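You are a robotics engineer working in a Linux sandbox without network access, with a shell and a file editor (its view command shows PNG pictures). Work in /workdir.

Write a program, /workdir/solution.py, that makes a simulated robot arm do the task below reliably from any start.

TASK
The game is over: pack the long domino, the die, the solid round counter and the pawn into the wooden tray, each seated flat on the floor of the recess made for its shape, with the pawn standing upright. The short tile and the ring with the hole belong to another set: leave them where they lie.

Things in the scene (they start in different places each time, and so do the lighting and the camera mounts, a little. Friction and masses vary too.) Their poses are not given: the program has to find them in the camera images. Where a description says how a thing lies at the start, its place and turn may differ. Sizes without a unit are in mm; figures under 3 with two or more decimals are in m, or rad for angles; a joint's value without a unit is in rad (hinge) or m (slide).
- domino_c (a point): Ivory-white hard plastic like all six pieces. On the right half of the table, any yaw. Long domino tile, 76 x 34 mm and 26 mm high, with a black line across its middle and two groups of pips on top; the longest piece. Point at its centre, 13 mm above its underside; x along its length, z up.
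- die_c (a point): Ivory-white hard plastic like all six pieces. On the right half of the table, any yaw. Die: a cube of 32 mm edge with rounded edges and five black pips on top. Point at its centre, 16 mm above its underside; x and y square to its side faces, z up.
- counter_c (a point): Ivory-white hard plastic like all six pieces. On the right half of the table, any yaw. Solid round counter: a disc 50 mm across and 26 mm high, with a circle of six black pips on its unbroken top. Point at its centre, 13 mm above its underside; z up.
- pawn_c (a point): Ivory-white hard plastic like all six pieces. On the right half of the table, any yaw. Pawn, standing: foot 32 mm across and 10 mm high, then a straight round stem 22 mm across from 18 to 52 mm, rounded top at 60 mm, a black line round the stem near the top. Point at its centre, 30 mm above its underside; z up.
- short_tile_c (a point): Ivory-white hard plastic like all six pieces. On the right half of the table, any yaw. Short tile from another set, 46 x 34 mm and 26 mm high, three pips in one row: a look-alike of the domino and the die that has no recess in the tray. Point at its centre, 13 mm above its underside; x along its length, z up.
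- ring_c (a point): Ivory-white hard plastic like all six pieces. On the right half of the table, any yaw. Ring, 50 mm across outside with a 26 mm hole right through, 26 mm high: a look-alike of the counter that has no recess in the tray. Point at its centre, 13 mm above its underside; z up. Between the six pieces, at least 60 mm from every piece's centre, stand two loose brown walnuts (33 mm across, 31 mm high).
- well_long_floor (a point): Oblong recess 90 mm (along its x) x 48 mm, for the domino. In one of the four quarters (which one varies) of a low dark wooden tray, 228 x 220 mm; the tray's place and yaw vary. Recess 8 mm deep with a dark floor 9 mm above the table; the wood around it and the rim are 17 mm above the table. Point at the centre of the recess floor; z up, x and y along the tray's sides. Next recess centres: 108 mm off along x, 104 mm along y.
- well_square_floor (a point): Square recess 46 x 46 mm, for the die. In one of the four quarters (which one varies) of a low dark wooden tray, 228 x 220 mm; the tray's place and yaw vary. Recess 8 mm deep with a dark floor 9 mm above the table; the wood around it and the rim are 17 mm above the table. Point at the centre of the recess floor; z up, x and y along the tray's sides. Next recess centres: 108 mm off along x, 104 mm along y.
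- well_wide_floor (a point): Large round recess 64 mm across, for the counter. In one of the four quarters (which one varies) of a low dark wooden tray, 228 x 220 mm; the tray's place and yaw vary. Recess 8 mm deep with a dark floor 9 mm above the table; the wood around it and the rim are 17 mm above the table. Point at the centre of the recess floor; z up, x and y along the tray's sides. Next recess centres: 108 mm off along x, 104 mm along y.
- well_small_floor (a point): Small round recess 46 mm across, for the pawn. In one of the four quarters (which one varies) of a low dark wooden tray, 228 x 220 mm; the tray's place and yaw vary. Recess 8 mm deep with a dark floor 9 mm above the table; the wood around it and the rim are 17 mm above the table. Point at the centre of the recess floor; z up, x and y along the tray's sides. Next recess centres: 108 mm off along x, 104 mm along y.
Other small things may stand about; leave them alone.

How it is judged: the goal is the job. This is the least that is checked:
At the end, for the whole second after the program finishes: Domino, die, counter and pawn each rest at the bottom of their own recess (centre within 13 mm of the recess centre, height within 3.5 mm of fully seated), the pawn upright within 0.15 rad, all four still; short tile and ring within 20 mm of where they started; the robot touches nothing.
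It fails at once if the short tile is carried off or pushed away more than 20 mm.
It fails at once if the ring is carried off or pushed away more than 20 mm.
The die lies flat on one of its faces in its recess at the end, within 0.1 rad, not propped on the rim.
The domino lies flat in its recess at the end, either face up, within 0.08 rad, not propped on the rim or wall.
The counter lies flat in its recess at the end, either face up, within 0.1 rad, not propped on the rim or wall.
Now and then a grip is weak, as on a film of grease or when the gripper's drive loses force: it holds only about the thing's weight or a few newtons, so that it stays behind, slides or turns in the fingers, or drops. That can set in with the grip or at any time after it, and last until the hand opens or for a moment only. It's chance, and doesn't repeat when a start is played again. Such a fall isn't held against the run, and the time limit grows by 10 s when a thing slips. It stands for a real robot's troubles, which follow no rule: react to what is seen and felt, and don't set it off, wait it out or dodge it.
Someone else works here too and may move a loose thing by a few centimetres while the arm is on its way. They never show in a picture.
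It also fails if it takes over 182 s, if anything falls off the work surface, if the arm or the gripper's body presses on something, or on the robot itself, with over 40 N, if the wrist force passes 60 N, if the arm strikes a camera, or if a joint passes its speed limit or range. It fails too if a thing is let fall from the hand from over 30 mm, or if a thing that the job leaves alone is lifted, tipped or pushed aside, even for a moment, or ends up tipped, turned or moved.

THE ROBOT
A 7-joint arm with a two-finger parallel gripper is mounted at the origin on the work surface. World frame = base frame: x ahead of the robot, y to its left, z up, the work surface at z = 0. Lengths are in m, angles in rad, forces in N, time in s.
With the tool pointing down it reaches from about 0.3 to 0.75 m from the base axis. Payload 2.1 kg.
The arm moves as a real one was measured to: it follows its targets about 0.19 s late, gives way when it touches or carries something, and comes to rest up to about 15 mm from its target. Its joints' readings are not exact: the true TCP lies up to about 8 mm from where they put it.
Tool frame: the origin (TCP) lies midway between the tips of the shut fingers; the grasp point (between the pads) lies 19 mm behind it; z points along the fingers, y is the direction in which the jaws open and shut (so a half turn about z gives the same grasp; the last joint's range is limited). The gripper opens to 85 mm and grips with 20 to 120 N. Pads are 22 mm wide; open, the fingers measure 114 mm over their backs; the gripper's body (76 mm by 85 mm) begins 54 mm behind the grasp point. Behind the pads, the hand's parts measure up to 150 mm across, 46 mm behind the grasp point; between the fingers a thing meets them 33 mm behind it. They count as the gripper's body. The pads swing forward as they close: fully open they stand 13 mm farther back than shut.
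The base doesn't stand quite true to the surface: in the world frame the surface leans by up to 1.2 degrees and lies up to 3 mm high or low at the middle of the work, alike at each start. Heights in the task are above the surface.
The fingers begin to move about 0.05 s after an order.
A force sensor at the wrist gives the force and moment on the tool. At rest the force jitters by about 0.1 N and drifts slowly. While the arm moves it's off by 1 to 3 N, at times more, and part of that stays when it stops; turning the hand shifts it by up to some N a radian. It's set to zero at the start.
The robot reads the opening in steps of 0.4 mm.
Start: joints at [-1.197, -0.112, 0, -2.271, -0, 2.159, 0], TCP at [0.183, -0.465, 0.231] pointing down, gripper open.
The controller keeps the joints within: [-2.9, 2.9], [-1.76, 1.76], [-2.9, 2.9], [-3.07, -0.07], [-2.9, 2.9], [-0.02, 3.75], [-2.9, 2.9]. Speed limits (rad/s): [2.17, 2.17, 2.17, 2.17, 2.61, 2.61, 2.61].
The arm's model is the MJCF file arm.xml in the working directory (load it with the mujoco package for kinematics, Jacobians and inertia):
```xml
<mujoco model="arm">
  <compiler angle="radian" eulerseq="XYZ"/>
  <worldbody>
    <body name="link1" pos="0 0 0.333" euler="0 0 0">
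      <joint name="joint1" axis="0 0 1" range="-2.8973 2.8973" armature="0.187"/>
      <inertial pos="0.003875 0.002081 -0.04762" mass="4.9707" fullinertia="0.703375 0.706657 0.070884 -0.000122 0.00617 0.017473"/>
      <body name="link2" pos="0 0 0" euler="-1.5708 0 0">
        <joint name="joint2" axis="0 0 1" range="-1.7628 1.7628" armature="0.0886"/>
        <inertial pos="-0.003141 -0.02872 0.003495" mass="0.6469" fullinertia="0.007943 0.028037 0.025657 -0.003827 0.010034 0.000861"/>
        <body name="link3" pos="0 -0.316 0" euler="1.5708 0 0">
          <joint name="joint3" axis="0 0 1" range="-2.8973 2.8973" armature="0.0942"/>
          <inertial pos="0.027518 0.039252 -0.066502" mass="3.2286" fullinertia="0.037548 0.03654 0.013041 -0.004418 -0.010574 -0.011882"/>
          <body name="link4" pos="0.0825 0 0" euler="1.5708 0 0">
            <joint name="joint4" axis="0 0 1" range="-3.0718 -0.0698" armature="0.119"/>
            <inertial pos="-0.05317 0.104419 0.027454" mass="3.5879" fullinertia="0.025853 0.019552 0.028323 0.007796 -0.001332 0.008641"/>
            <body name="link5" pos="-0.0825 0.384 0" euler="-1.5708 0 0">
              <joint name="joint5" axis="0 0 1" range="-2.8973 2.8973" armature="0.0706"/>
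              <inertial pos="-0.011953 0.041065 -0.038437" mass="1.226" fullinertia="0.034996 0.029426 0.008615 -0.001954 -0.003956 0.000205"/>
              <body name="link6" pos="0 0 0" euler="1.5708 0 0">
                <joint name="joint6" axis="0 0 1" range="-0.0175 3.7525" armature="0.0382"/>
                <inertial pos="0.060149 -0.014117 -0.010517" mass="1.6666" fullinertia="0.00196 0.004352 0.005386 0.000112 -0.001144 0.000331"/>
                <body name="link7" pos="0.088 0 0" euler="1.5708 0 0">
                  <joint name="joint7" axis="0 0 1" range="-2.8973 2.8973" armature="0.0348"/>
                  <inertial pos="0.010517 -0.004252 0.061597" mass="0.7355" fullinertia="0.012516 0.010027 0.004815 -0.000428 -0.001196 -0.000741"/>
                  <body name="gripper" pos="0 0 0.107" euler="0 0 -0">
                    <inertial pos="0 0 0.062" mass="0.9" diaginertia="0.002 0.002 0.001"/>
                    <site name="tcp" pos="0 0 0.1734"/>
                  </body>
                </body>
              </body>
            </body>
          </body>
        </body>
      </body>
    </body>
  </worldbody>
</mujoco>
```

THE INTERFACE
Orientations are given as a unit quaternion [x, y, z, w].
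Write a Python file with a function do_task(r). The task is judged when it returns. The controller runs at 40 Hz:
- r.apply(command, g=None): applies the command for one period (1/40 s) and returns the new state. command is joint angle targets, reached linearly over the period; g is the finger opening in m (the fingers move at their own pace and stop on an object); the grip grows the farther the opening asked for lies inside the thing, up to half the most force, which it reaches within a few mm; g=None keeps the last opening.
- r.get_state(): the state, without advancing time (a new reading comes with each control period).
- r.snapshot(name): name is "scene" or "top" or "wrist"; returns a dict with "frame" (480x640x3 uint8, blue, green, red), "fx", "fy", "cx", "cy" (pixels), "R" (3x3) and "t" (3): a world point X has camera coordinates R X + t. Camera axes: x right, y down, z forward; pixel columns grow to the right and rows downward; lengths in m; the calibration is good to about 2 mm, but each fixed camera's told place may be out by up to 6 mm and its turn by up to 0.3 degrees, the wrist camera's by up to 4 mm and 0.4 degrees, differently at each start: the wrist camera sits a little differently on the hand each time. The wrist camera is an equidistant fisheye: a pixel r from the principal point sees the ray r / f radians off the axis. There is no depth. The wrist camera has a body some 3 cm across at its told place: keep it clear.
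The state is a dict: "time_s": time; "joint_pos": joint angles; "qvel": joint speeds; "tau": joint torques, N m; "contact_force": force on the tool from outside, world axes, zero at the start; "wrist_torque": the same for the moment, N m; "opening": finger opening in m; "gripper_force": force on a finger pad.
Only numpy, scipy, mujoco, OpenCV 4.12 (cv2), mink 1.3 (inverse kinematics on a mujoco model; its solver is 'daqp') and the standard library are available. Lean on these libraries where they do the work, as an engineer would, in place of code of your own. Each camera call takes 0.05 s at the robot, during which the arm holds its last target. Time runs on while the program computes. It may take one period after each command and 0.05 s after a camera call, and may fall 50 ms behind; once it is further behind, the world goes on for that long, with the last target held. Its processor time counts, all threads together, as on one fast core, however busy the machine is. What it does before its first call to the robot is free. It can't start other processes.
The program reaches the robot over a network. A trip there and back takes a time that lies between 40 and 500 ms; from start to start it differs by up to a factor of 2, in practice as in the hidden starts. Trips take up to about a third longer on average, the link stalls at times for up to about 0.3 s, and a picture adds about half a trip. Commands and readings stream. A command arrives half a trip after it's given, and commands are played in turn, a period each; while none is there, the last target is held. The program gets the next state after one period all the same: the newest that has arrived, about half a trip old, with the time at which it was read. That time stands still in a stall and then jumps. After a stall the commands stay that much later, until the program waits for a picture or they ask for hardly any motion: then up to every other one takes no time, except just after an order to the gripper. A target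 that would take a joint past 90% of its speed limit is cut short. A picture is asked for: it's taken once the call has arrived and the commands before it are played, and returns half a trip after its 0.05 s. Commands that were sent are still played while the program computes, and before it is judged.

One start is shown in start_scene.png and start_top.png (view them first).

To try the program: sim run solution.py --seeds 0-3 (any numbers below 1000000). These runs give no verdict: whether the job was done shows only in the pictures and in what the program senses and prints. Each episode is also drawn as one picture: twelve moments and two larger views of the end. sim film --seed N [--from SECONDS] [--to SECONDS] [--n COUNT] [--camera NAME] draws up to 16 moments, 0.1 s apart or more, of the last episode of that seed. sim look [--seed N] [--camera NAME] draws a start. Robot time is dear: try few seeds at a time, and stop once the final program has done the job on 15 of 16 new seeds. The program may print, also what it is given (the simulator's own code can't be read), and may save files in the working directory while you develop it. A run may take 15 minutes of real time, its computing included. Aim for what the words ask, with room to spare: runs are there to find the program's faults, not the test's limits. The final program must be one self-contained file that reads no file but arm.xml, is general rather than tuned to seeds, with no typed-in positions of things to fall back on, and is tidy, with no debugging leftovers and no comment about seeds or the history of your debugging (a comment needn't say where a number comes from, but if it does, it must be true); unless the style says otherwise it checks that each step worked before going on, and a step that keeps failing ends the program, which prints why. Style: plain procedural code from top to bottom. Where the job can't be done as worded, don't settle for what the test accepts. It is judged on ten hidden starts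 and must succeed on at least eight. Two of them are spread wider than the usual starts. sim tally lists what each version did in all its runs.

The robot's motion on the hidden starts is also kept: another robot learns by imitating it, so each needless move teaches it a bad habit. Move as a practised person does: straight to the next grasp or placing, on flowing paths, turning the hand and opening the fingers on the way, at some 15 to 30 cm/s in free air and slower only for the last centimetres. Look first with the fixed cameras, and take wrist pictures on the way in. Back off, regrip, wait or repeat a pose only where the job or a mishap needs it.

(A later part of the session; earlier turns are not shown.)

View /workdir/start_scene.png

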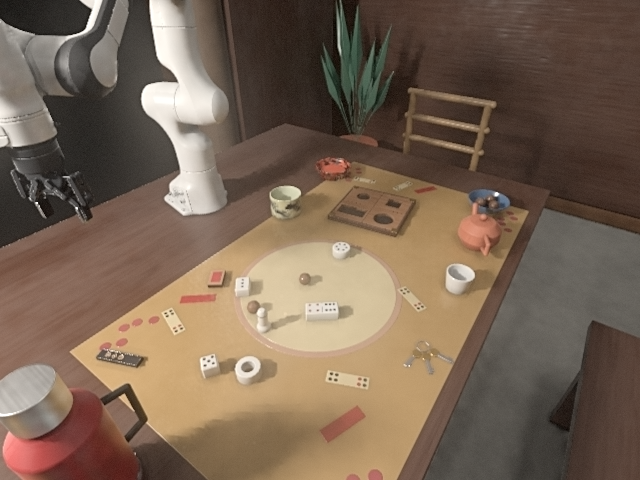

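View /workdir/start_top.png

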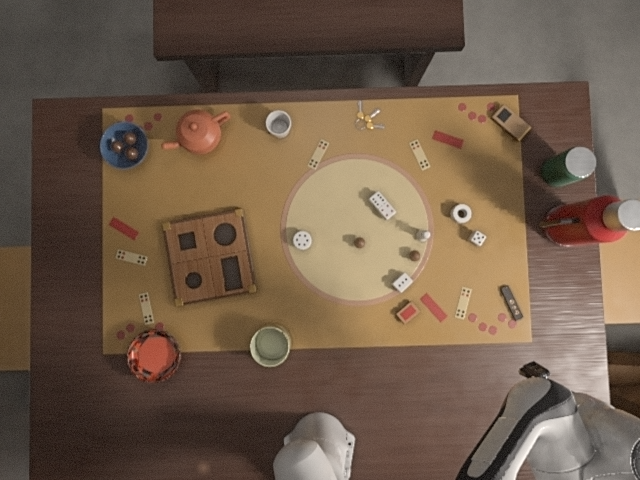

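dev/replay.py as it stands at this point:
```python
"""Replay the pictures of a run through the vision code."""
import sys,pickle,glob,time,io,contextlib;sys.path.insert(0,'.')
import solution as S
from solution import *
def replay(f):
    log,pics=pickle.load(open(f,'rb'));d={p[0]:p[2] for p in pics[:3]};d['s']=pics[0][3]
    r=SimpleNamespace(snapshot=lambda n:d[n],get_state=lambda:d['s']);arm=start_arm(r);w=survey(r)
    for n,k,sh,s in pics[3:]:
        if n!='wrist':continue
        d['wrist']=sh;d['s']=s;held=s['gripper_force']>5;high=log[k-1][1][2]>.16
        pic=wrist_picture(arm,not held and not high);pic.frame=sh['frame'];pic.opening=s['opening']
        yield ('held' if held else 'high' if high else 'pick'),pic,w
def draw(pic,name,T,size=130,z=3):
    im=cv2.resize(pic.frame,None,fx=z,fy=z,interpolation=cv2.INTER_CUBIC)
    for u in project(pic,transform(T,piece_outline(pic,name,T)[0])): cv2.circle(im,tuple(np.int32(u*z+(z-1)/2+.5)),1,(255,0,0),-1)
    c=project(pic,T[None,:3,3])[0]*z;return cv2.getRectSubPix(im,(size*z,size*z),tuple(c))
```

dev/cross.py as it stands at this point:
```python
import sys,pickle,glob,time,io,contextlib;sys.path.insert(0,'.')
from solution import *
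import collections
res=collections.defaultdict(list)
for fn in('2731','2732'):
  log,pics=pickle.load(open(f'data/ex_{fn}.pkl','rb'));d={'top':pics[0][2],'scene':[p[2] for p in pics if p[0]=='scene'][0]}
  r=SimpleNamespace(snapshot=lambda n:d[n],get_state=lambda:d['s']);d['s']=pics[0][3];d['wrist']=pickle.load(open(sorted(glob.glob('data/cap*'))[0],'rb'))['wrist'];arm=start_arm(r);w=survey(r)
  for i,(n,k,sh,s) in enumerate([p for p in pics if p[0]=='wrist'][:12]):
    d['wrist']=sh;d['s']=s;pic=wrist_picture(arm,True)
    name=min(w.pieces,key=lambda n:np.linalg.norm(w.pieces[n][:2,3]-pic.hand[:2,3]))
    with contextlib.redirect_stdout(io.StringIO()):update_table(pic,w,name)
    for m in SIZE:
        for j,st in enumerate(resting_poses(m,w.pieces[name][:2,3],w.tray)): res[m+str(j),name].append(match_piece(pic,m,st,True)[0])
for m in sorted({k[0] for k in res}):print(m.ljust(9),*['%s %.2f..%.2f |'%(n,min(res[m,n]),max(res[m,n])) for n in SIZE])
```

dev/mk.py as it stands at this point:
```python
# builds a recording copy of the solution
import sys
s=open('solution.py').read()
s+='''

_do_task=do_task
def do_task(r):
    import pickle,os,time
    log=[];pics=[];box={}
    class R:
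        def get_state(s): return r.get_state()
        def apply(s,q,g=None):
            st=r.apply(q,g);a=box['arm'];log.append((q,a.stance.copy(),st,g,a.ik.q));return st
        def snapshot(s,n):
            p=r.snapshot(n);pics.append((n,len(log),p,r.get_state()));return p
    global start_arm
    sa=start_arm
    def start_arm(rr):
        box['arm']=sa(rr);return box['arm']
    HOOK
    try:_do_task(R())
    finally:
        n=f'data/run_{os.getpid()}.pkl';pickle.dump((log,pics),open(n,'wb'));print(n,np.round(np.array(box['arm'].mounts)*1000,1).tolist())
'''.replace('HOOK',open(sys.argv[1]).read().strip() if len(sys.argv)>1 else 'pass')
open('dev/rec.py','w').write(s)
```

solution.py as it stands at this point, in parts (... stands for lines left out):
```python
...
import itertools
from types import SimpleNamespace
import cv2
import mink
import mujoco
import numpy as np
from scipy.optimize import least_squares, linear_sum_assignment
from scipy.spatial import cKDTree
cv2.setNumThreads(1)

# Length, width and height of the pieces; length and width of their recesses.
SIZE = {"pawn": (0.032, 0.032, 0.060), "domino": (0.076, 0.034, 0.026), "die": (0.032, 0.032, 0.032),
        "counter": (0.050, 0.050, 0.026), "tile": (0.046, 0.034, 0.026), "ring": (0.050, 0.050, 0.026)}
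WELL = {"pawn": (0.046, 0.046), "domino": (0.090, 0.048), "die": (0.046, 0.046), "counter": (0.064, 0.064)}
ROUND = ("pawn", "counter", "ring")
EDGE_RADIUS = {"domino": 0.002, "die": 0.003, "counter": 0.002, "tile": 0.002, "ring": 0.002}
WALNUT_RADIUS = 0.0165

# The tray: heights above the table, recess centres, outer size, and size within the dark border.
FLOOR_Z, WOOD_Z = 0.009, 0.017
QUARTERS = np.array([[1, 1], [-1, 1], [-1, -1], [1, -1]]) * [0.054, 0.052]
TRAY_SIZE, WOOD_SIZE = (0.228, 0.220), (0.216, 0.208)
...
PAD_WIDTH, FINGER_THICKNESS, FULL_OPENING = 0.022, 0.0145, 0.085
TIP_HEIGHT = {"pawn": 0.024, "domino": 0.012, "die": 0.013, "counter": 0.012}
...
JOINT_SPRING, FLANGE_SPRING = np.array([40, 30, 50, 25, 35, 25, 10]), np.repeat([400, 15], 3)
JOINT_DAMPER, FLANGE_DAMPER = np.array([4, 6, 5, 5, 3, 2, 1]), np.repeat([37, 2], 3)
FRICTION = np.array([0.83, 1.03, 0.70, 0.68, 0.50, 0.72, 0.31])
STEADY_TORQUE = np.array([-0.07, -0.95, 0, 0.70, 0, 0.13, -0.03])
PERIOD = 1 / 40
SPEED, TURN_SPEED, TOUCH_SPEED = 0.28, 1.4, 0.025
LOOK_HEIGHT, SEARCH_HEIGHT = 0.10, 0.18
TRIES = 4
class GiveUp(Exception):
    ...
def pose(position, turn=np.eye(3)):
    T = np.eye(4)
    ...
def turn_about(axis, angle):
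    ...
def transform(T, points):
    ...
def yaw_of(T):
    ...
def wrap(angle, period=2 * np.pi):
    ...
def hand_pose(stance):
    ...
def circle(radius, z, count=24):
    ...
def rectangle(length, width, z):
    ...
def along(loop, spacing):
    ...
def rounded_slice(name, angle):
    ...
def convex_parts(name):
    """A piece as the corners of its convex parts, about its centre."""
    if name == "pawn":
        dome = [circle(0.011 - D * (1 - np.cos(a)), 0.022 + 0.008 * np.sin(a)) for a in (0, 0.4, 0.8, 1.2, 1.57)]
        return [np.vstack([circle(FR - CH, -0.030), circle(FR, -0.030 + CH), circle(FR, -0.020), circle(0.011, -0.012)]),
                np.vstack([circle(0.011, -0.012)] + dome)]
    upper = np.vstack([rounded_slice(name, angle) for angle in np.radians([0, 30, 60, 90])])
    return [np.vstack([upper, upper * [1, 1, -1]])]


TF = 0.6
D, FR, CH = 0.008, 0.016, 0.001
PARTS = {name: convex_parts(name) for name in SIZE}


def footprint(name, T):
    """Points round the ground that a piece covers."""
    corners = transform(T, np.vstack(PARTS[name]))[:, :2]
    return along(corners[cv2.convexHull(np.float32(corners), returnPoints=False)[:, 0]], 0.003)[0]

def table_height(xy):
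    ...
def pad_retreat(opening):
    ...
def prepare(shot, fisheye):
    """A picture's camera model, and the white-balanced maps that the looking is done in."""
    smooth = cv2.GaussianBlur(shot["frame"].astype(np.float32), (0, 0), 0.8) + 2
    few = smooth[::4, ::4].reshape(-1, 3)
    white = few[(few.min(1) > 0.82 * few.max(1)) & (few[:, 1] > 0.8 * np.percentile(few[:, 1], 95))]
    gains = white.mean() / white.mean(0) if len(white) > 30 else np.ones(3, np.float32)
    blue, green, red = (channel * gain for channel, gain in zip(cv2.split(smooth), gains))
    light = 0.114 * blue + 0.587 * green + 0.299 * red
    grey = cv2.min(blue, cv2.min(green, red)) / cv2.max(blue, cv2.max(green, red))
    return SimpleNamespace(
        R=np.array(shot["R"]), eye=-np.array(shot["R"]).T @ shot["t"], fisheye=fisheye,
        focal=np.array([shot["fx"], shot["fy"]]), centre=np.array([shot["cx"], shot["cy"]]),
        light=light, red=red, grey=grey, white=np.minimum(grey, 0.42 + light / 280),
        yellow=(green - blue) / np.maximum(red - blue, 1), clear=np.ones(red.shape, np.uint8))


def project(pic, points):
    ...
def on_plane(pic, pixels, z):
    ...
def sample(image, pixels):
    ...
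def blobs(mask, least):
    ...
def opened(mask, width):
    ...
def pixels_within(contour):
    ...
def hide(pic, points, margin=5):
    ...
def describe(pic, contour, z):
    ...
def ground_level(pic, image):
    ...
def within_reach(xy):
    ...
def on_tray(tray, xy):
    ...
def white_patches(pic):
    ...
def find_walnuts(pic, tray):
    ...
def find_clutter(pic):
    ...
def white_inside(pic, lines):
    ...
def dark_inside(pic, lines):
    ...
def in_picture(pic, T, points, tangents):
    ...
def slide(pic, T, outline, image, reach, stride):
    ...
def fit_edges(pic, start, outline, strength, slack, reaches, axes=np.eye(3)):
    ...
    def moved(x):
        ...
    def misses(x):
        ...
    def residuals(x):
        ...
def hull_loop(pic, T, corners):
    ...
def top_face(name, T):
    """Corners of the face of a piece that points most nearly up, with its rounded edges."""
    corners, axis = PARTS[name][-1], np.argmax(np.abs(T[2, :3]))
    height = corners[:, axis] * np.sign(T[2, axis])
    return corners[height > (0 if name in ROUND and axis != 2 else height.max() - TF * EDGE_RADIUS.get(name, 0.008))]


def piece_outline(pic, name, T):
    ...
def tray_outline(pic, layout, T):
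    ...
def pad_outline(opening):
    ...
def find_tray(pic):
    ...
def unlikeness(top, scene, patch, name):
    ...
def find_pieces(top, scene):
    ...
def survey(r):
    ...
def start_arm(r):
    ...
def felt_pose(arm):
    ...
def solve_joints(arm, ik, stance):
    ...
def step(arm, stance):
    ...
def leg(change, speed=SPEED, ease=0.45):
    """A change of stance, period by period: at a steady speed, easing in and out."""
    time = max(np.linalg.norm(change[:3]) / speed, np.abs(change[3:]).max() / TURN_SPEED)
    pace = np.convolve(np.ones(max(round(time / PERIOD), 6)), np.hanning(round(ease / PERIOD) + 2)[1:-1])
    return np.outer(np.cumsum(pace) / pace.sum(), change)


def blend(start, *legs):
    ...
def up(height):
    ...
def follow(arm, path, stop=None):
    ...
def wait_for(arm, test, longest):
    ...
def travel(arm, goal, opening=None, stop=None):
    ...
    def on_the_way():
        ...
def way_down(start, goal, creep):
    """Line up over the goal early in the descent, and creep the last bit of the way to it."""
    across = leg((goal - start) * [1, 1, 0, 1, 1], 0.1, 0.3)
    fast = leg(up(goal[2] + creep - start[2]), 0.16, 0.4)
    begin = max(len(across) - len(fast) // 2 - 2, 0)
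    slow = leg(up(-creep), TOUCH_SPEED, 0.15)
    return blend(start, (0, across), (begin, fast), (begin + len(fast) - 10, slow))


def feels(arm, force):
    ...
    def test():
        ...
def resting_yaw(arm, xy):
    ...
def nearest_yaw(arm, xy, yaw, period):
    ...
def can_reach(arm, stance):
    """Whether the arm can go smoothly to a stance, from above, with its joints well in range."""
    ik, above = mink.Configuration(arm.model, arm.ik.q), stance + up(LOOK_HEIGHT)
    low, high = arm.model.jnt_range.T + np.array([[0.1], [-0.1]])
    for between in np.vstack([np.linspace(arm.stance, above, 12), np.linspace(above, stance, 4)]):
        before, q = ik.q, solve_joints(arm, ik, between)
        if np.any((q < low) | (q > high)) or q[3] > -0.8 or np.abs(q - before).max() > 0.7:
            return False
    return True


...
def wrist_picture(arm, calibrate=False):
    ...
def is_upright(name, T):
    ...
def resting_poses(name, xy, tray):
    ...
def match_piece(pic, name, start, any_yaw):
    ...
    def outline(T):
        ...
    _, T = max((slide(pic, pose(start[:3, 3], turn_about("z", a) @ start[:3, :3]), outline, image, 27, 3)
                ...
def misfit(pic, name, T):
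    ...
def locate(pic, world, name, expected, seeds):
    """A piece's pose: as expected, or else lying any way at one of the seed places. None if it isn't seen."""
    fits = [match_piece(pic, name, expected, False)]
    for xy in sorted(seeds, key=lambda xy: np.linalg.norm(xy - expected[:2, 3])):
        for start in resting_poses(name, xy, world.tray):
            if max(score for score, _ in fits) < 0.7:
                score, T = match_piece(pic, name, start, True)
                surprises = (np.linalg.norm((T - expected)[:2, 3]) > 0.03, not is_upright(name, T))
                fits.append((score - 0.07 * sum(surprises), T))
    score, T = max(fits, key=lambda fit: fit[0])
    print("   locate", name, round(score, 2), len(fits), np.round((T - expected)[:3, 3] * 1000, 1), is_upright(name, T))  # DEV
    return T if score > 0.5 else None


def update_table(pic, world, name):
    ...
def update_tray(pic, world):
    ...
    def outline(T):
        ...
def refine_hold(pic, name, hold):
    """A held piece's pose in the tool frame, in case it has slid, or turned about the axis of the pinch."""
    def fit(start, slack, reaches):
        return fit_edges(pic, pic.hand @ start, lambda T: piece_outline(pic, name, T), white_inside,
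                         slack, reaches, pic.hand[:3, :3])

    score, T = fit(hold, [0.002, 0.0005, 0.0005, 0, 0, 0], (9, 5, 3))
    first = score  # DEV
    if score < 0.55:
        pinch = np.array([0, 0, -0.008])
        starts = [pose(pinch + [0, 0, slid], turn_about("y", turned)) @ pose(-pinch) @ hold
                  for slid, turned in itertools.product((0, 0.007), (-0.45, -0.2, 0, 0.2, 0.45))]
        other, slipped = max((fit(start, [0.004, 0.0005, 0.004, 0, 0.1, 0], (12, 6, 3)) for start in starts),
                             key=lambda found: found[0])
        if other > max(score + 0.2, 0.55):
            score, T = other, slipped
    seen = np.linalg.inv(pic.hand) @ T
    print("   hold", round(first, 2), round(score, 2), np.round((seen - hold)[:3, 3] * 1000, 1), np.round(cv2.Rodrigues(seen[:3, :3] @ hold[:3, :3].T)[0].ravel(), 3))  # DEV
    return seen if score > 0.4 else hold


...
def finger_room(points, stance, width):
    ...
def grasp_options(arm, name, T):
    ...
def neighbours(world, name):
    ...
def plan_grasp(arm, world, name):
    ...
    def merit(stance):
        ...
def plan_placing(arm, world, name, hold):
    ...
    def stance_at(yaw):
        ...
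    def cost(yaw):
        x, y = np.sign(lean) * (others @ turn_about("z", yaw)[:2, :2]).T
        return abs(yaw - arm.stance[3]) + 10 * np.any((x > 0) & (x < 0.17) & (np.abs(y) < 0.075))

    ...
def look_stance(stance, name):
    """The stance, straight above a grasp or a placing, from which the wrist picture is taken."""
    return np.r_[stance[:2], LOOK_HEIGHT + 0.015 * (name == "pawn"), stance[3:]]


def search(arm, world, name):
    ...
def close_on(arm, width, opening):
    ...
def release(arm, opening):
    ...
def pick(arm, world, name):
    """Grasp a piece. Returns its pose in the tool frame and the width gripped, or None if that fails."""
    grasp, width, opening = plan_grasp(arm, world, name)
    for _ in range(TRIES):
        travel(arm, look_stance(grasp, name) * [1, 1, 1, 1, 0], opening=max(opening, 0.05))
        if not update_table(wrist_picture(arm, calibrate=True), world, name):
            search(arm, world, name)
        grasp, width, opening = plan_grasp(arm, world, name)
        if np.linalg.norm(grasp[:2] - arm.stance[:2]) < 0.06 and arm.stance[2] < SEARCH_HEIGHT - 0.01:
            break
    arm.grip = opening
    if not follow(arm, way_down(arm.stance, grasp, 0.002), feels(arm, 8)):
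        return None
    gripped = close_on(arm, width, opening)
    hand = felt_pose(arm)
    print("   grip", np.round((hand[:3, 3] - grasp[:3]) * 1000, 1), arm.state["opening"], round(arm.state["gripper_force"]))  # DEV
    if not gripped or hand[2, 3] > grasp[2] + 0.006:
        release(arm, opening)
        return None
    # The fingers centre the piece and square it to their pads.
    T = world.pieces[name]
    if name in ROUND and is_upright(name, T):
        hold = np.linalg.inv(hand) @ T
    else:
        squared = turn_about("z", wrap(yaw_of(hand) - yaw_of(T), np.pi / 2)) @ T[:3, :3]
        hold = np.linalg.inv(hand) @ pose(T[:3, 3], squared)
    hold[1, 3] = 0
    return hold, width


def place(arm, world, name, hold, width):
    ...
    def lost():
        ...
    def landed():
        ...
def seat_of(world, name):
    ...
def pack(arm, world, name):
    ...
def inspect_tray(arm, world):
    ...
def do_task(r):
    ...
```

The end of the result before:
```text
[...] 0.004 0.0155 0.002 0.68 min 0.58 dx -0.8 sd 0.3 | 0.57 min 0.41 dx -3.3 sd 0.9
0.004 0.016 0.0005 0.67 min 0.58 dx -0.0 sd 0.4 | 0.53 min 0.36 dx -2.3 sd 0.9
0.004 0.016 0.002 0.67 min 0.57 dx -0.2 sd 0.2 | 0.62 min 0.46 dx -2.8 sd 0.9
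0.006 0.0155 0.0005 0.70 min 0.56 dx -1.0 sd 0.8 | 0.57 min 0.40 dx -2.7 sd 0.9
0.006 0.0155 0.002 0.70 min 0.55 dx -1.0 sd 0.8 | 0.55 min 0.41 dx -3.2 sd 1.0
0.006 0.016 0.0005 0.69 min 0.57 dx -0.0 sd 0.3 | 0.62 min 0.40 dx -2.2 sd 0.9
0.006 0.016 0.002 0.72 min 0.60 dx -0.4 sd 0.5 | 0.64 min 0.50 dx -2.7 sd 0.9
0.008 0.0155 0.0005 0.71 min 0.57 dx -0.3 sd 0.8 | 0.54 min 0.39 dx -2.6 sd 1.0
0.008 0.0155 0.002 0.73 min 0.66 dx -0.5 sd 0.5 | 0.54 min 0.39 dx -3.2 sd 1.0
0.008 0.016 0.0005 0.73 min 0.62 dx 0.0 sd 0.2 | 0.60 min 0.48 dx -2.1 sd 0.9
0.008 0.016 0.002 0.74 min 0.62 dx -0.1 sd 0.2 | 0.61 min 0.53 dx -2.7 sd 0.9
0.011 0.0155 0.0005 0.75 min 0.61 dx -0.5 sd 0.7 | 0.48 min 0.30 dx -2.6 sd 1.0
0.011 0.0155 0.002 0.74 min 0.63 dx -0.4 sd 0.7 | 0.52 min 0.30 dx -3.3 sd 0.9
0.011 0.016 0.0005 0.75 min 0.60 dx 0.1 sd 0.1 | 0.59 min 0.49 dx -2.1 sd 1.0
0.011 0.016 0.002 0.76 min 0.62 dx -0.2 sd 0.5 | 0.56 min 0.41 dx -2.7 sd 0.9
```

```bash
cd /workdir; python - <<'E'
s=open('solution.py').read()
s=s.replace("TF = 0.6\nD, FR, CH = 0.008, 0.016, 0.001\n","")
s=s.replace("0.011 - D * (1 - np.cos(a))","0.003 + 0.008 * np.cos(a)").replace("circle(FR - CH, -0.030), circle(FR, -0.030 + CH), circle(FR, -0.020), circle(0.011, -0.012)]),","circle(0.0145, -0.030), circle(0.016, -0.0285), circle(0.016, -0.020), neck]),")
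s=s.replace("np.vstack([circle(0.011, -0.012)] + dome)]","np.vstack([neck] + dome)]").replace("        dome = [","        neck = circle(0.011, -0.012)\n        dome = [")
s=s.replace("- TF * EDGE","- 1.1 * EDGE").replace('"domino": 0.002, "die"','"domino": 0.0023, "die"').replace('"tile": 0.002,','"tile": 0.0023,')
s=s.replace("0.42 + light / 280","0.35 + light / 200")
s=s.replace('''            if max(score for score, _ in fits) < 0.7:
                score, T = match_piece(pic, name, start, True)
''','''            if max(score for score, _ in fits) < (0.7 if np.linalg.norm(xy - expected[:2, 3]) < 0.04 else 0.58):
                score, T = match_piece(pic, name, start, True)
''')
s=s.replace("    if score < 0.55:\n        pinch","    if score < 0.5:\n        pinch").replace("max(score + 0.2, 0.55)","max(score + 0.25, 0.58)")
s=s.replace("np.abs(change[3:]).max() / TURN_SPEED)","(abs(change[3]) + 2 * abs(change[4])) / TURN_SPEED)")
s=s.replace('''    """The stance, straight above a grasp or a placing, from which the wrist picture is taken."""
    return np.r_[stance[:2], LOOK_HEIGHT + 0.015 * (name == "pawn"), stance[3:]]''','''    """The upright stance above a grasp or a placing from which the wrist picture is taken."""
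    return np.r_[stance[:2], LOOK_HEIGHT + 0.015 * (name == "pawn"), stance[3], 0]''')
s=s.replace("look_stance(grasp, name) * [1, 1, 1, 1, 0]","look_stance(grasp, name)")
s=s.replace("begin = max(len(across) - len(fast) // 2 - 2, 0)","begin = max(len(across) - len(fast) // 2 - 2, 0)")
s=s.replace('''        return abs(yaw - arm.stance[3]) + 10 *''','''        return abs(yaw - arm.stance[3]) + 10 *''')
s=s.replace('''    ik, above = mink.Configuration(arm.model, arm.ik.q), stance + up(LOOK_HEIGHT)
''','''    ik, above = mink.Configuration(arm.model, arm.ik.q), np.r_[stance[:2], LOOK_HEIGHT, stance[3], 0]
''').replace("np.linspace(arm.stance, above, 12), np.linspace(above, stance, 4)","np.linspace(arm.stance, above, 12), np.linspace(above, stance, 8)")
open('solution.py','w').write(s)
E
cat > dev/t11.py <<'E'
from replay import *
import collections
Z=collections.defaultdict(list)
with contextlib.redirect_stdout(io.StringIO()):
 for f in sorted(glob.glob('data/run_*')):
  for kind,pic,w in replay(f):
    if kind=='pick':
        name=min(w.pieces,key=lambda n:np.linalg.norm(w.pieces[n][:2,3]-pic.hand[:2,3]))
        if np.linalg.norm(w.pieces[name][:2,3]-pic.hand[:2,3])>.03:continue
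        update_table(pic,w,name);Z['pick '+name].append(match_piece(pic,name,w.pieces[name],False)[0])
    if kind=='high':
        update_tray(pic,w)
        for name in WELL:Z['tray '+name].append(match_piece(pic,name,seat_of(w,name),False)[0])
        break
for k in sorted(Z):print(k,np.round(sorted(Z[k]),2))
E
python dev/t11.py; python dev/cross.py; python dev/mk.py; sim run dev/rec.py --seeds 11-16 > dev/out3.txt; cut -c1-150 dev/out3.txt
```

```text
pick counter [0.92 0.93 0.94 0.94 0.95 0.96 0.96 0.96 0.97 0.99]
pick die [0.72 0.77 0.83 0.83 0.87 0.89 0.9  0.91 0.91 0.92 0.95 0.96 0.97]
pick domino [0.89 0.94 0.96 0.96 0.96 0.96 0.96 0.96 0.96 0.97 0.97 0.98]
pick pawn [0.65 0.66 0.68 0.68 0.68 0.71 0.74 0.75 0.75 0.77 0.83]
tray counter [0.9  0.9  0.93 0.93 0.95 0.96 0.97 0.98 0.98 1.  ]
tray die [0.79 0.89 0.9  0.91 0.91 0.91 0.93 0.98 0.99 1.  ]
tray domino [0.53 0.54 0.63 0.71 0.85 0.85 0.92 0.96 0.98 0.99]
tray pawn [0.9  0.93 0.96 0.96 0.98 1.   1.   1.   1.   1.  ]
counter0  pawn -0.67..-0.26 | domino -0.20..-0.01 | die -0.03..0.24 | counter 0.91..0.95 | tile 0.23..0.36 | ring -0.14..0.04 |
counter1  pawn -0.36..0.29 | domino -0.20..0.22 | die -0.04..0.48 | counter 0.10..0.39 | tile 0.43..0.57 | ring -0.36..-0.07 |
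die0      pawn -0.27..0.33 | domino -0.08..0.32 | die 0.88..0.96 | counter -0.24..-0.14 | tile 0.15..0.36 | ring -0.64..-0.22 |
domino0   pawn -0.90..-0.35 | domino 0.90..0.99 | die -0.68..-0.42 | counter -0.55..-0.42 | tile -0.02..0.04 | ring -0.74..-0.57 |
domino1   pawn -0.72..-0.44 | domino 0.54..0.60 | die -0.76..-0.57 | counter -0.50..-0.30 | tile -0.28..-0.16 | ring -0.73..-0.64 |
pawn0     pawn 0.67..0.88 | domino -0.76..-0.33 | die 0.13..0.27 | counter -0.89..-0.12 | tile -0.53..-0.31 | ring -0.06..0.09 |
pawn1     pawn -2.36..-0.24 | domino -0.38..-0.09 | die -2.59..-1.79 | counter -0.43..-0.24 | tile -0.81..0.11 | ring -0.42..0.10 |
ring0     pawn 0.25..0.30 | domino -0.02..0.12 | die 0.23..0.28 | counter 0.91..0.95 | tile 0.23..0.36 | ring 0.93..0.98 |
tile0     pawn -0.66..0.03 | domino 0.50..0.65 | die 0.25..0.46 | counter 0.08..0.22 | tile 0.82..0.95 | ring -0.18..-0.08 |
seed 11: ran (47.18 s, 0.68 s of it while the program computed)
  peaks (forces smoothed over 0.04 s; joint_speed as a share of its limit): {'wrist_N': 11.76, 'joint_speed': 0.67}
  printed:
    pawn 0.0
       grasp room 69 [ 0.478 -0.402  0.026 -0.7    0.   ]
       locate pawn 0.65 5 [ 8.  -7.3 -0.1] True
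       locate die 0.75 1 [  7.5 -10.8  -0.3] True
       grasp room 66 [ 0.486 -0.41   0.026 -0.7    0.   ]
       grip [1.7 1.1 0.2] 0.019968 59
       hold 0.42 0.68 [-3.8  0.5 -1.9] [-0.     0.058  0.   ]
       tray 1.0 [ 8.4  6.5 -3. ] [-4. -5.]
       touch [2.2 0.8 4.4] [-1.2 -0.4  5.4] -8.8 [0.502 0.235 0.027 0.437 0.   ]
    domino 10.3417
       grasp room 187 [ 0.577 -0.019  0.01   0.64   0.   ]
       locate domino 0.96 1 [ 5.   3.6 -0.5] True
       locate ring 0.83 1 [ 4.3  1.7 -0.3] True
       grasp room 176 [ 0.582 -0.016  0.01   0.637  0.   ]
       grip [1.3 0.3 0.9] 0.033408 24
       hold 0.99 0.99 [-0.4  0.9 -0.2] [0. 0. 0.]
       tray 0.99 [-2.1 -2.4  0.7] [-9. -4.]
       touch [1.5 0.5 1.9] [-1.6 -0.4  6.7] -11.2 [ 0.6    0.196  0.017 -0.326 -0.   ]
    counter 17.65
       grasp room 40 [ 0.514 -0.167  0.009 -0.956  0.   ]
       locate counter 0.91 1 [ 2.4  2.1 -0.4] True
       locate tile 0.72 1 [ 2.2  1.4 -0.2] True
       locate ring 1.0 1 [-2.4  1.  -0.2] True
       grasp room 36 [ 0.516 -0.165  0.009 -0.951  0.   ]
       grip [ 2.3 -0.   1.8] 0.048 62
       hold 0.81 0.81 [-0.   0.9 -0.3] [0. 0. 0.]
       tray 0.93 [0.2 0.5 0.5] [-6.  0.]
       touch [-0.2 -0.8 -0.2] [ 0.6  0.3 -0. ] -6.9 [ 0.633  0.295  0.016 -0.204 -0.   ]
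    die 26.025
       grasp room 253 [ 0.534 -0.328  0.013 -0.809  0.   ]
       locate die 0.83 1 [ 2.3  2.  -0.1] True
       locate tile 0.93 1 [-2.6 -1.  -0.1] True
       grasp room 259 [ 0.536 -0.326  0.013 -0.767  0.   ]
       grip [1.2 0.5 0.6] 0.031104 61
       hold 0.79 0.79 [-0.8  0.3 -0.1] [0. 0. 0.]
       tray 0.96 [0.8 1.8 0.5] [-2.  3.]
       touch [ 0.9 -0.2  0.8] [-0.  -0.3  2.4] -15.6 [ 0.532  0.331  0.019 -0.323 -0.   ]
       tray 0.94 [ 1.1 -1.5  0.1] [-7.  0.]
       locate pawn 1.0 1 [ 5.7  0.8 -0.1] True
    The pawn doesn't sit in its recess.
       locate domino 0.85 1 [ 4.3 -0.3  0.4] True
       locate die 0.9 1 [4.  1.2 0.3] True
       locate counter 0.94 1 [2.  0.2 0.4] True
    pawn 38.075
       grasp room 75 [ 0.504  0.232  0.03  -0.302  0.   ]
       locate pawn 0.94 1 [-0.9  1.7 -0. ] True
       locate domino 0.62 3 [16.6 -1.4  6.8] True
       locate die 0.91 1 [4.5 2.3 0.2] True
       grasp room 77 [ 0.503  0.234  0.03  -0.299  0.   ]
       grip [ 0.6 -0.3  0.3] 0.020352000000000002 58
       hold 0.4 0.4 [-0.9  0.3 -0. ] [0. 0. 0.]
       tray 0.98 [-2.   2.   1.6] [-8. -5.]
       touch [ 0.6 -0.3 -1.5] [-1.1 -0.9  4.7] -13.8 [ 0.497  0.233  0.032 -0.295  0.   ]
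       tray 0.95 [ 1.6 -1.9 -1.4] [-7. -1.]
       locate pawn 1.0 1 [ 1.2 -0.2 -0. ] True
       locate domino 0.83 1 [ 4.3 -0.2  0.3] True
       locate die 0.9 1 [4.1 1.2 0.3] True
       locate counter 0.95 1 [2.1 0.3 0.4] True
    All four pieces sit in their recesses.
    data/run_22538.pkl [[-2.4, 5.0, 2.2], [-4.4, 3.9, -1.7], [-4.3, 4.1, -0.8], [-3.7, 4.2, -0.4], [-4.3, 3.9, -1.4]]
seed 12: ran (37.96 s, 0.33 s of it while the program computed)
  peaks (forces smoothed over 0.04 s; joint_speed as a share of its limit): {'wrist_N': 8.1, 'joint_speed': 0.59}
  printed:
    pawn 0.0
       grasp room 55 [ 0.534 -0.194  0.025 -0.349  0.   ]
       locate pawn 0.73 1 [  8.2 -17.3  -0.1] True
       locate domino 0.84 1 [  3.5 -16.6   0.4] True
       locate die 0.88 1 [  3.5 -11.6  -0.2] True
       locate counter -1.0 1 [ -0.7 -16.   -0. ] True
       grasp room 73 [ 0.542 -0.212  0.025 -0.372  0.   ]
       grip [ 0.7 -0.5  0.2] 0.020352000000000002 49
       hold 0.68 0.68 [-2.2  0.4  0.1] [0. 0. 0.]
       tray 0.99 [ 3.4  5.8 -1.1] [-4.  2.]
       touch [0.7 0.4 0.5] [-1.3 -0.1  3.8] -10.0 [ 0.642  0.148  0.031  0.226 -0.   ]
    die 9.3083
       grasp room 33 [ 0.536 -0.126  0.012  0.194  0.   ]
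       locate die 0.89 1 [ 1.3  0.6 -0.1] True
       locate counter 0.91 1 [7.3 3.5 0. ] True
       locate tile 0.94 1 [ 1.2  5.  -0.4] True
       grasp room 38 [ 0.537 -0.126  0.012  0.181  0.   ]
       grip [ 1.2 -0.6  0.8] 0.031488 28
       hold 0.44 0.84 [-0.7 -0.3  1.9] [-0.     0.066 -0.   ]
       tray 0.96 [ 1.3 -0.3  0.9] [-7.  3.]
       touch [0.7 2.6 1.1] [-1.1 -0.2  3.8] -10.0 [0.664 0.25  0.022 1.35  0.064]
    counter 17.125
       grasp room 137 [ 0.648 -0.164  0.008  0.741  0.   ]
       locate counter 0.93 1 [-3.5 -1.1 -0.1] True
       grasp room 135 [ 0.645 -0.165  0.008  0.739  0.   ]
       grip [ 0.5 -0.9  1.4] 0.048 64
       hold 0.84 0.84 [ 0.6  0.2 -0.3] [0. 0. 0.]
       tray 1.0 [0.9 1.7 2.1] [-5. -2.]
       touch [ 0.5 -1.4 -1.9] [-1.2 -0.4  3.1] -11.3 [0.558 0.273 0.019 1.445 0.   ]
    domino 25.6083
       grasp room 96 [ 0.465 -0.295  0.013 -0.508  0.   ]
       locate domino 0.94 1 [-1.6  2.1  0.4] True
       locate ring 0.96 1 [-2.4  2.6  0.7] True
       grasp room 98 [ 0.464 -0.293  0.013 -0.512  0.   ]
       grip [ 0.4 -1.1  0.8] 0.03264 59
       hold 0.59 0.59 [-1.1  0.4 -0.4] [0. 0. 0.]
       tray 0.98 [-2.8  1.2 -0.7] [-2.  3.]
       touch [ 0.1 -1.1  1. ] [-0.1 -0.2  0.2] -6.9 [ 0.535  0.173  0.02  -0.224 -0.   ]
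       tray 0.97 [ 2.  -2.2 -1.3] [-1.  7.]
       locate pawn 0.96 1 [ 2.3 -1.3 -0. ] True
       locate domino 0.76 1 [ 2.4 -2.   0.6] True
       locate die 0.88 1 [2.4 1.4 0.1] True
       locate counter 0.85 1 [ 1.6 -3.6  0.4] True
    All four pieces sit in their recesses.
    data/run_22542.pkl [[0.2, 2.5, 2.1], [-0.1, 2.3, 1.4], [0.1, 2.5, 2.2], [-0.6, 2.1, 0.4]]
seed 13: ran (37.79 s, 0.23 s of it while the program computed)
  peaks (forces smoothed over 0.04 s; joint_speed as a share of its limit): {'wrist_N': 9.23, 'joint_speed': 0.47}; upsets: ['domino was moved 32 mm a
  printed:
    pawn 0.0
       grasp room 107 [ 0.585 -0.013  0.024 -0.022  0.   ]
       locate pawn 0.77 1 [ 2.9 -8.4 -0.1] True
       locate die 0.84 1 [ -1.  -10.8  -0.1] True
       grasp room 104 [ 0.588 -0.021  0.023 -0.036  0.   ]
       grip [ 0.9 -0.3  0.6] 0.019968 59
       hold 0.6 0.6 [-0.2  0.3 -0. ] [0. 0. 0.]
       tray 0.97 [ 0.4 -1.2  0.1] [-3. -0.]
       touch [ 0.2 -0.2 -1.1] [ 0.2 -0.4  3. ] -10.6 [ 0.627  0.303  0.033  0.449 -0.   ]
    die 9.3833
       grasp room 65 [ 0.461 -0.017  0.013  0.391  0.   ]
       locate die 0.94 1 [ 0.5  1.8 -0.2] True
       locate counter 0.95 1 [-0.7 -2.2  0.1] True
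       grasp room 70 [ 0.462 -0.015  0.013  0.379  0.   ]
       grip [2.  0.2 1.6] 0.03072 60
       hold 0.83 0.83 [ 0.6  0.  -0.3] [0. 0. 0.]
       tray 0.85 [0.5 1.5 1.1] [-4.  2.]
       touch [ 0.6 -0.1 -1. ] [ 0.7 -0.2  2. ] -8.8 [ 0.504  0.22   0.022  1.405 -0.   ]
    counter 16.7833
       grasp room 110 [ 0.475 -0.123  0.01   0.739  0.   ]
       locate counter 0.94 1 [-1.8 -0.2 -0.1] True
       grasp room 107 [ 0.473 -0.123  0.01   0.738  0.   ]
       grip [ 1.9 -0.2  1.3] 0.048 63
       hold 0.84 0.84 [ 0.7  0.2 -0.5] [0. 0. 0.]
       tray 0.99 [-1.  -2.1 -1.8] [-1.  5.]
       touch [ 0.8 -0.4  0.6] [-0.1 -1.   4.4] -13.1 [ 0.609  0.199  0.017  1.307 -0.   ]
    domino 24.9833
       grasp room 154 [ 0.417 -0.357  0.013  1.025  0.   ]
       locate domino 0.87 2 [-21.9 -30.3   1.3] True
       grasp room 264 [ 0.395 -0.387  0.015  1.04   0.   ]
       grip [ 1.  -0.6  1.2] 0.03264 62
       hold 0.68 0.68 [ 1.8 -0.1 -0.2] [0. 0. 0.]
       tray 0.94 [3.5 2.9 2.5] [-5. -1.]
       touch [-0.6 -0.3 -0.7] [0.9 0.4 0.4] -6.9 [0.525 0.322 0.021 2.978 0.   ]
       tray 0.97 [ 0.9 -1.2 -1.9] [-0. -0.]
       locate pawn 1.0 1 [ 1.7 -0.9  0.1] True
       locate domino 0.76 1 [ 2.6 -0.3  0.4] True
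       locate die 0.9 1 [ 3.2 -1.1  0. ] True
       locate counter 0.89 1 [ 2.2 -2.6  0.5] True
    All four pieces sit in their recesses.
    data/run_22540.pkl [[-1.2, 4.8, 1.3], [-1.2, 4.8, 1.3], [-1.5, 4.8, 1.2], [-1.4, 4.8, 0.6]]
seed 14: ran (37.53 s, 0.3 s of it while the program computed)
  peaks (forces smoothed over 0.04 s; joint_speed as a share of its limit): {'wrist_N': 9.06, 'joint_speed': 0.55}
  printed:
    pawn 0.0
       grasp room 147 [ 0.322 -0.398  0.028 -0.891  0.   ]
       locate pawn 0.66 3 [ 0.9 -7.3 -0.2] True
       grasp room 147 [ 0.323 -0.405  0.028 -0.899  0.   ]
       grip [ 1.3 -0.2  1.2] 0.019968 59
       hold 0.6 0.6 [-1.9  0.4  0.1] [0. 0. 0.]
       tray 0.99 [ 7.1 -2.6  1.9] [ 4. -7.]
       touch [ 0.8 -0.5 -1.5] [-0.6 -0.1  3.5] -11.9 [ 0.569  0.231  0.034  0.385 -0.   ]
    domino 9.6167
       grasp room 65 [ 0.593 -0.016  0.01   0.524  0.   ]
       locate domino 0.96 1 [ 4.5 -3.5  0.6] True
       locate counter 0.96 1 [ 4.6 -4.7 -0.1] True
       grasp room 70 [ 0.597 -0.02   0.011  0.522  0.   ]
       grip [1.4 0.1 1.6] 0.03264 62
       hold 0.85 0.85 [ 0.2  0.5 -0.5] [0. 0. 0.]
       tray 0.9 [-1.9 -2.  -2.4] [ 4. -9.]
       touch [0.7 1.3 0.1] [-1.2 -0.3  4.5] -13.7 [ 0.696  0.155  0.019  0.253 -0.   ]
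    counter 16.9
       grasp room 137 [ 0.509 -0.09   0.009 -0.14   0.   ]
       locate counter 0.93 1 [-1.   1.4  0.2] True
       grasp room 139 [ 0.508 -0.088  0.009 -0.138  0.   ]
       grip [ 1.9 -0.1  1.4] 0.048 63
       hold 0.87 0.87 [-0.9  0.2 -0.2] [0. 0. 0.]
       tray 0.9 [1.1 0.7 1.6] [  6. -10.]
       touch [ 0.2 -0.1 -0.9] [-1.1 -0.3  3.8] -11.9 [ 0.673  0.257  0.018  0.398 -0.   ]
    die 25.0
       grasp room 165 [ 0.442 -0.281  0.014 -0.582  0.   ]
       locate die 0.91 1 [-1.5 -3.2  0.3] True
       grasp room 159 [ 0.441 -0.284  0.014 -0.553  0.   ]
       grip [0.9 0.2 2.2] 0.03072 59
       hold 0.83 0.83 [-0.4  0.4  0.1] [0. 0. 0.]
       tray 0.95 [-0.9  0.6 -1.5] [-2. -4.]
       touch [0.9 0.1 0.8] [-1.3 -0.2  5. ] -11.2 [ 0.592  0.129  0.022  0.251 -0.   ]
       tray 0.91 [ 2.2 -1.4  0.1] [ 1. -9.]
       locate pawn 1.0 1 [ 2.2 -1.6  0.1] True
       locate domino 0.78 1 [ 1.8 -0.8  0.4] True
       locate die 0.9 1 [ 1.1 -1.7  0.1] True
       locate counter 0.93 1 [ 1.5 -1.2  0.4] True
    All four pieces sit in their recesses.
    data/run_22544.pkl [[-2.7, 3.7, 0.7], [-3.1, 3.6, -0.2], [-3.1, 3.6, 0.5], [-2.6, 3.7, 0.8]]
seed 15: ran (23.22 s, 0.15 s of it while the program computed)
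  peaks (forces smoothed over 0.04 s; joint_speed as a share of its limit): {'wrist_N': 16.11, 'joint_speed': 0.31}
  printed:
    pawn 0.0
       grasp room 69 [ 0.535 -0.366  0.025 -0.6    0.   ]
       locate pawn 0.72 1 [  4.9 -14.9  -0.1] True
       locate domino 0.94 1 [  1.7 -10.2   0.2] True
       locate ring 0.94 1 [-0.2 -9.1  0.3] True
       grasp room 55 [ 0.54  -0.381  0.025 -0.614  0.   ]
       grip [ 0.7 -0.3  0.7] 0.019968 59
       hold 0.68 0.68 [-2.1  0.4  0. ] [0. 0. 0.]
       tray 0.95 [6.8 5.9 1.5] [-16.   0.]
       touch [ 1.  -0.2 -1.6] [-1.8 -0.6  4.9] -17.5 [ 0.526  0.247  0.034  0.438 -0.   ]
    die 11.7667
       grasp room 117 [ 0.49  -0.083  0.013 -0.811  0.   ]
       locate die 0.75 1 [ 3.1  5.3 -0.1] True
       grasp room 128 [ 0.493 -0.078  0.013 -0.802  0.   ]
       grip [1.9 0.1 1.2] 0.03072 60
       hold 0.84 0.84 [-0.8  0.3 -0.2] [0. 0. 0.]
       tray 0.9 [-2.   0.7 -0.6] [-6. -3.]
       touch [ 0.1 -0.4 -0.4] [-1.1 -0.   2.4] -11.9 [ 0.492  0.146  0.022 -0.311 -0.   ]
    Stopped: the fingers don't open.
    data/run_24711.pkl [[-0.4, -0.8, 2.1], [-0.5, -0.8, 2.2]]
seed 16: ran (40.63 s, 0.3 s of it while the program computed)
  peaks (forces smoothed over 0.04 s; joint_speed as a share of its limit): {'wrist_N': 10.39, 'joint_speed': 0.43}; upsets: ['domino was moved 20 mm 
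  printed:
    pawn 0.0
       grasp room 98 [ 0.46  -0.442  0.026 -0.766  0.   ]
       locate pawn 0.83 1 [ 9.7 -7.4 -0.1] True
       locate die 0.92 1 [ 5.4 -2.1  0. ] True
       locate tile 0.97 1 [ 6.8 -3.7  0.2] True
       grasp room 83 [ 0.47  -0.449  0.026 -0.763  0.   ]
       grip [1.6 0.5 0.7] 0.019968 59
       hold 0.61 0.61 [-0.5  0.3  0. ] [0. 0. 0.]
       tray 1.0 [ 4.5  3.8 -0.4] [-2. -4.]
       touch [ 1.   0.3 -0.9] [-0.2  0.4  2.8] -15.0 [ 0.557  0.162  0.033  0.282 -0.   ]
    domino 10.0917
       grasp room 210 [ 0.431 -0.049  0.012 -1.392  0.   ]
       locate domino 0.94 2 [22.9  0.6  0.5] True
       grasp room 176 [ 0.454 -0.049  0.013 -1.395  0.   ]
       grip [1.3 0.3 0.7] 0.03264 61
       hold 0.55 0.55 [-1.5  0.5 -0.4] [0. 0. 0.]
       tray 1.0 [-0.7  2.7  2.2] [-3. -3.]
       touch [0.9 0.2 0.2] [-0.6 -0.6  5.3] -10.6 [ 0.449  0.175  0.021 -0.103  0.   ]
    counter 17.9167
       grasp room 84 [ 0.591 -0.267  0.009 -0.899  0.   ]
       locate counter 0.94 1 [1.9 0.9 0.5] True
       locate die 0.9 1 [ 1.8 -1.6 -0.1] True
       locate tile -1.0 1 [-1.8 -1.8  0. ] True
       grasp room 86 [ 0.593 -0.266  0.009 -0.897  0.   ]
       grip [1.4 0.  1.3] 0.048 62
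       hold 0.65 0.65 [-0.7  0.5 -0.4] [0. 0. 0.]
       tray 0.98 [ 1.2 -0.1 -0.4] [-3.  2.]
       touch [ 0.9  0.3 -2.4] [0.6 0.5 2.7] -13.1 [ 0.461  0.279  0.019  0.071 -0.   ]
    die 27.2417
       grasp room 162 [ 0.491 -0.344  0.014 -1.109  0.   ]
       locate die 0.98 1 [0.2 1.8 0.3] True
       locate tile 0.71 1 [ 2.1 -1.9  0. ] True
       grasp room 164 [ 0.491 -0.342  0.014 -1.113  0.   ]
       grip [0.8 0.3 0.4] 0.031488 28
       hold 0.79 0.79 [-1.4  0.3  0.1] [0. 0. 0.]
       tray 0.97 [ 0.1 -1.8 -1.5] [-9.  2.]
       touch [ 0.8 -0.8 -1.1] [-1.1  0.   5.2] -14.4 [ 0.568  0.265  0.021 -0.103 -0.   ]
       tray 0.99 [ 1.2 -0.1 -0. ] [-4.  1.]
       locate pawn 0.96 1 [ 2.2 -0.9 -0. ] True
       locate domino 0.88 1 [ 2.1 -0.1  0.7] True
       locate die 0.89 1 [ 2.4 -1.   0.1] True
       locate counter 0.92 1 [4.  2.2 0.5] True
    All four pieces sit in their recesses.
    data/run_24714.pkl [[-3.3, 2.1, 1.6], [-3.6, 2.1, 1.0], [-3.5, 2.1, 1.8], [-3.1, 2.2, 1.8]]
seed 11 drawn, picture: /workdir/pics/film_31_11.png
seed 12 drawn, picture: /workdir/pics/film_31_12.png
seed 13 drawn, picture: /workdir/pics/film_31_13.png
seed 14 drawn, picture: /workdir/pics/film_31_14.png
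seed 15 drawn, picture: /workdir/pics/film_31_15.png
seed 16 drawn, picture: /workdir/pics/film_31_16.png
6 run
```

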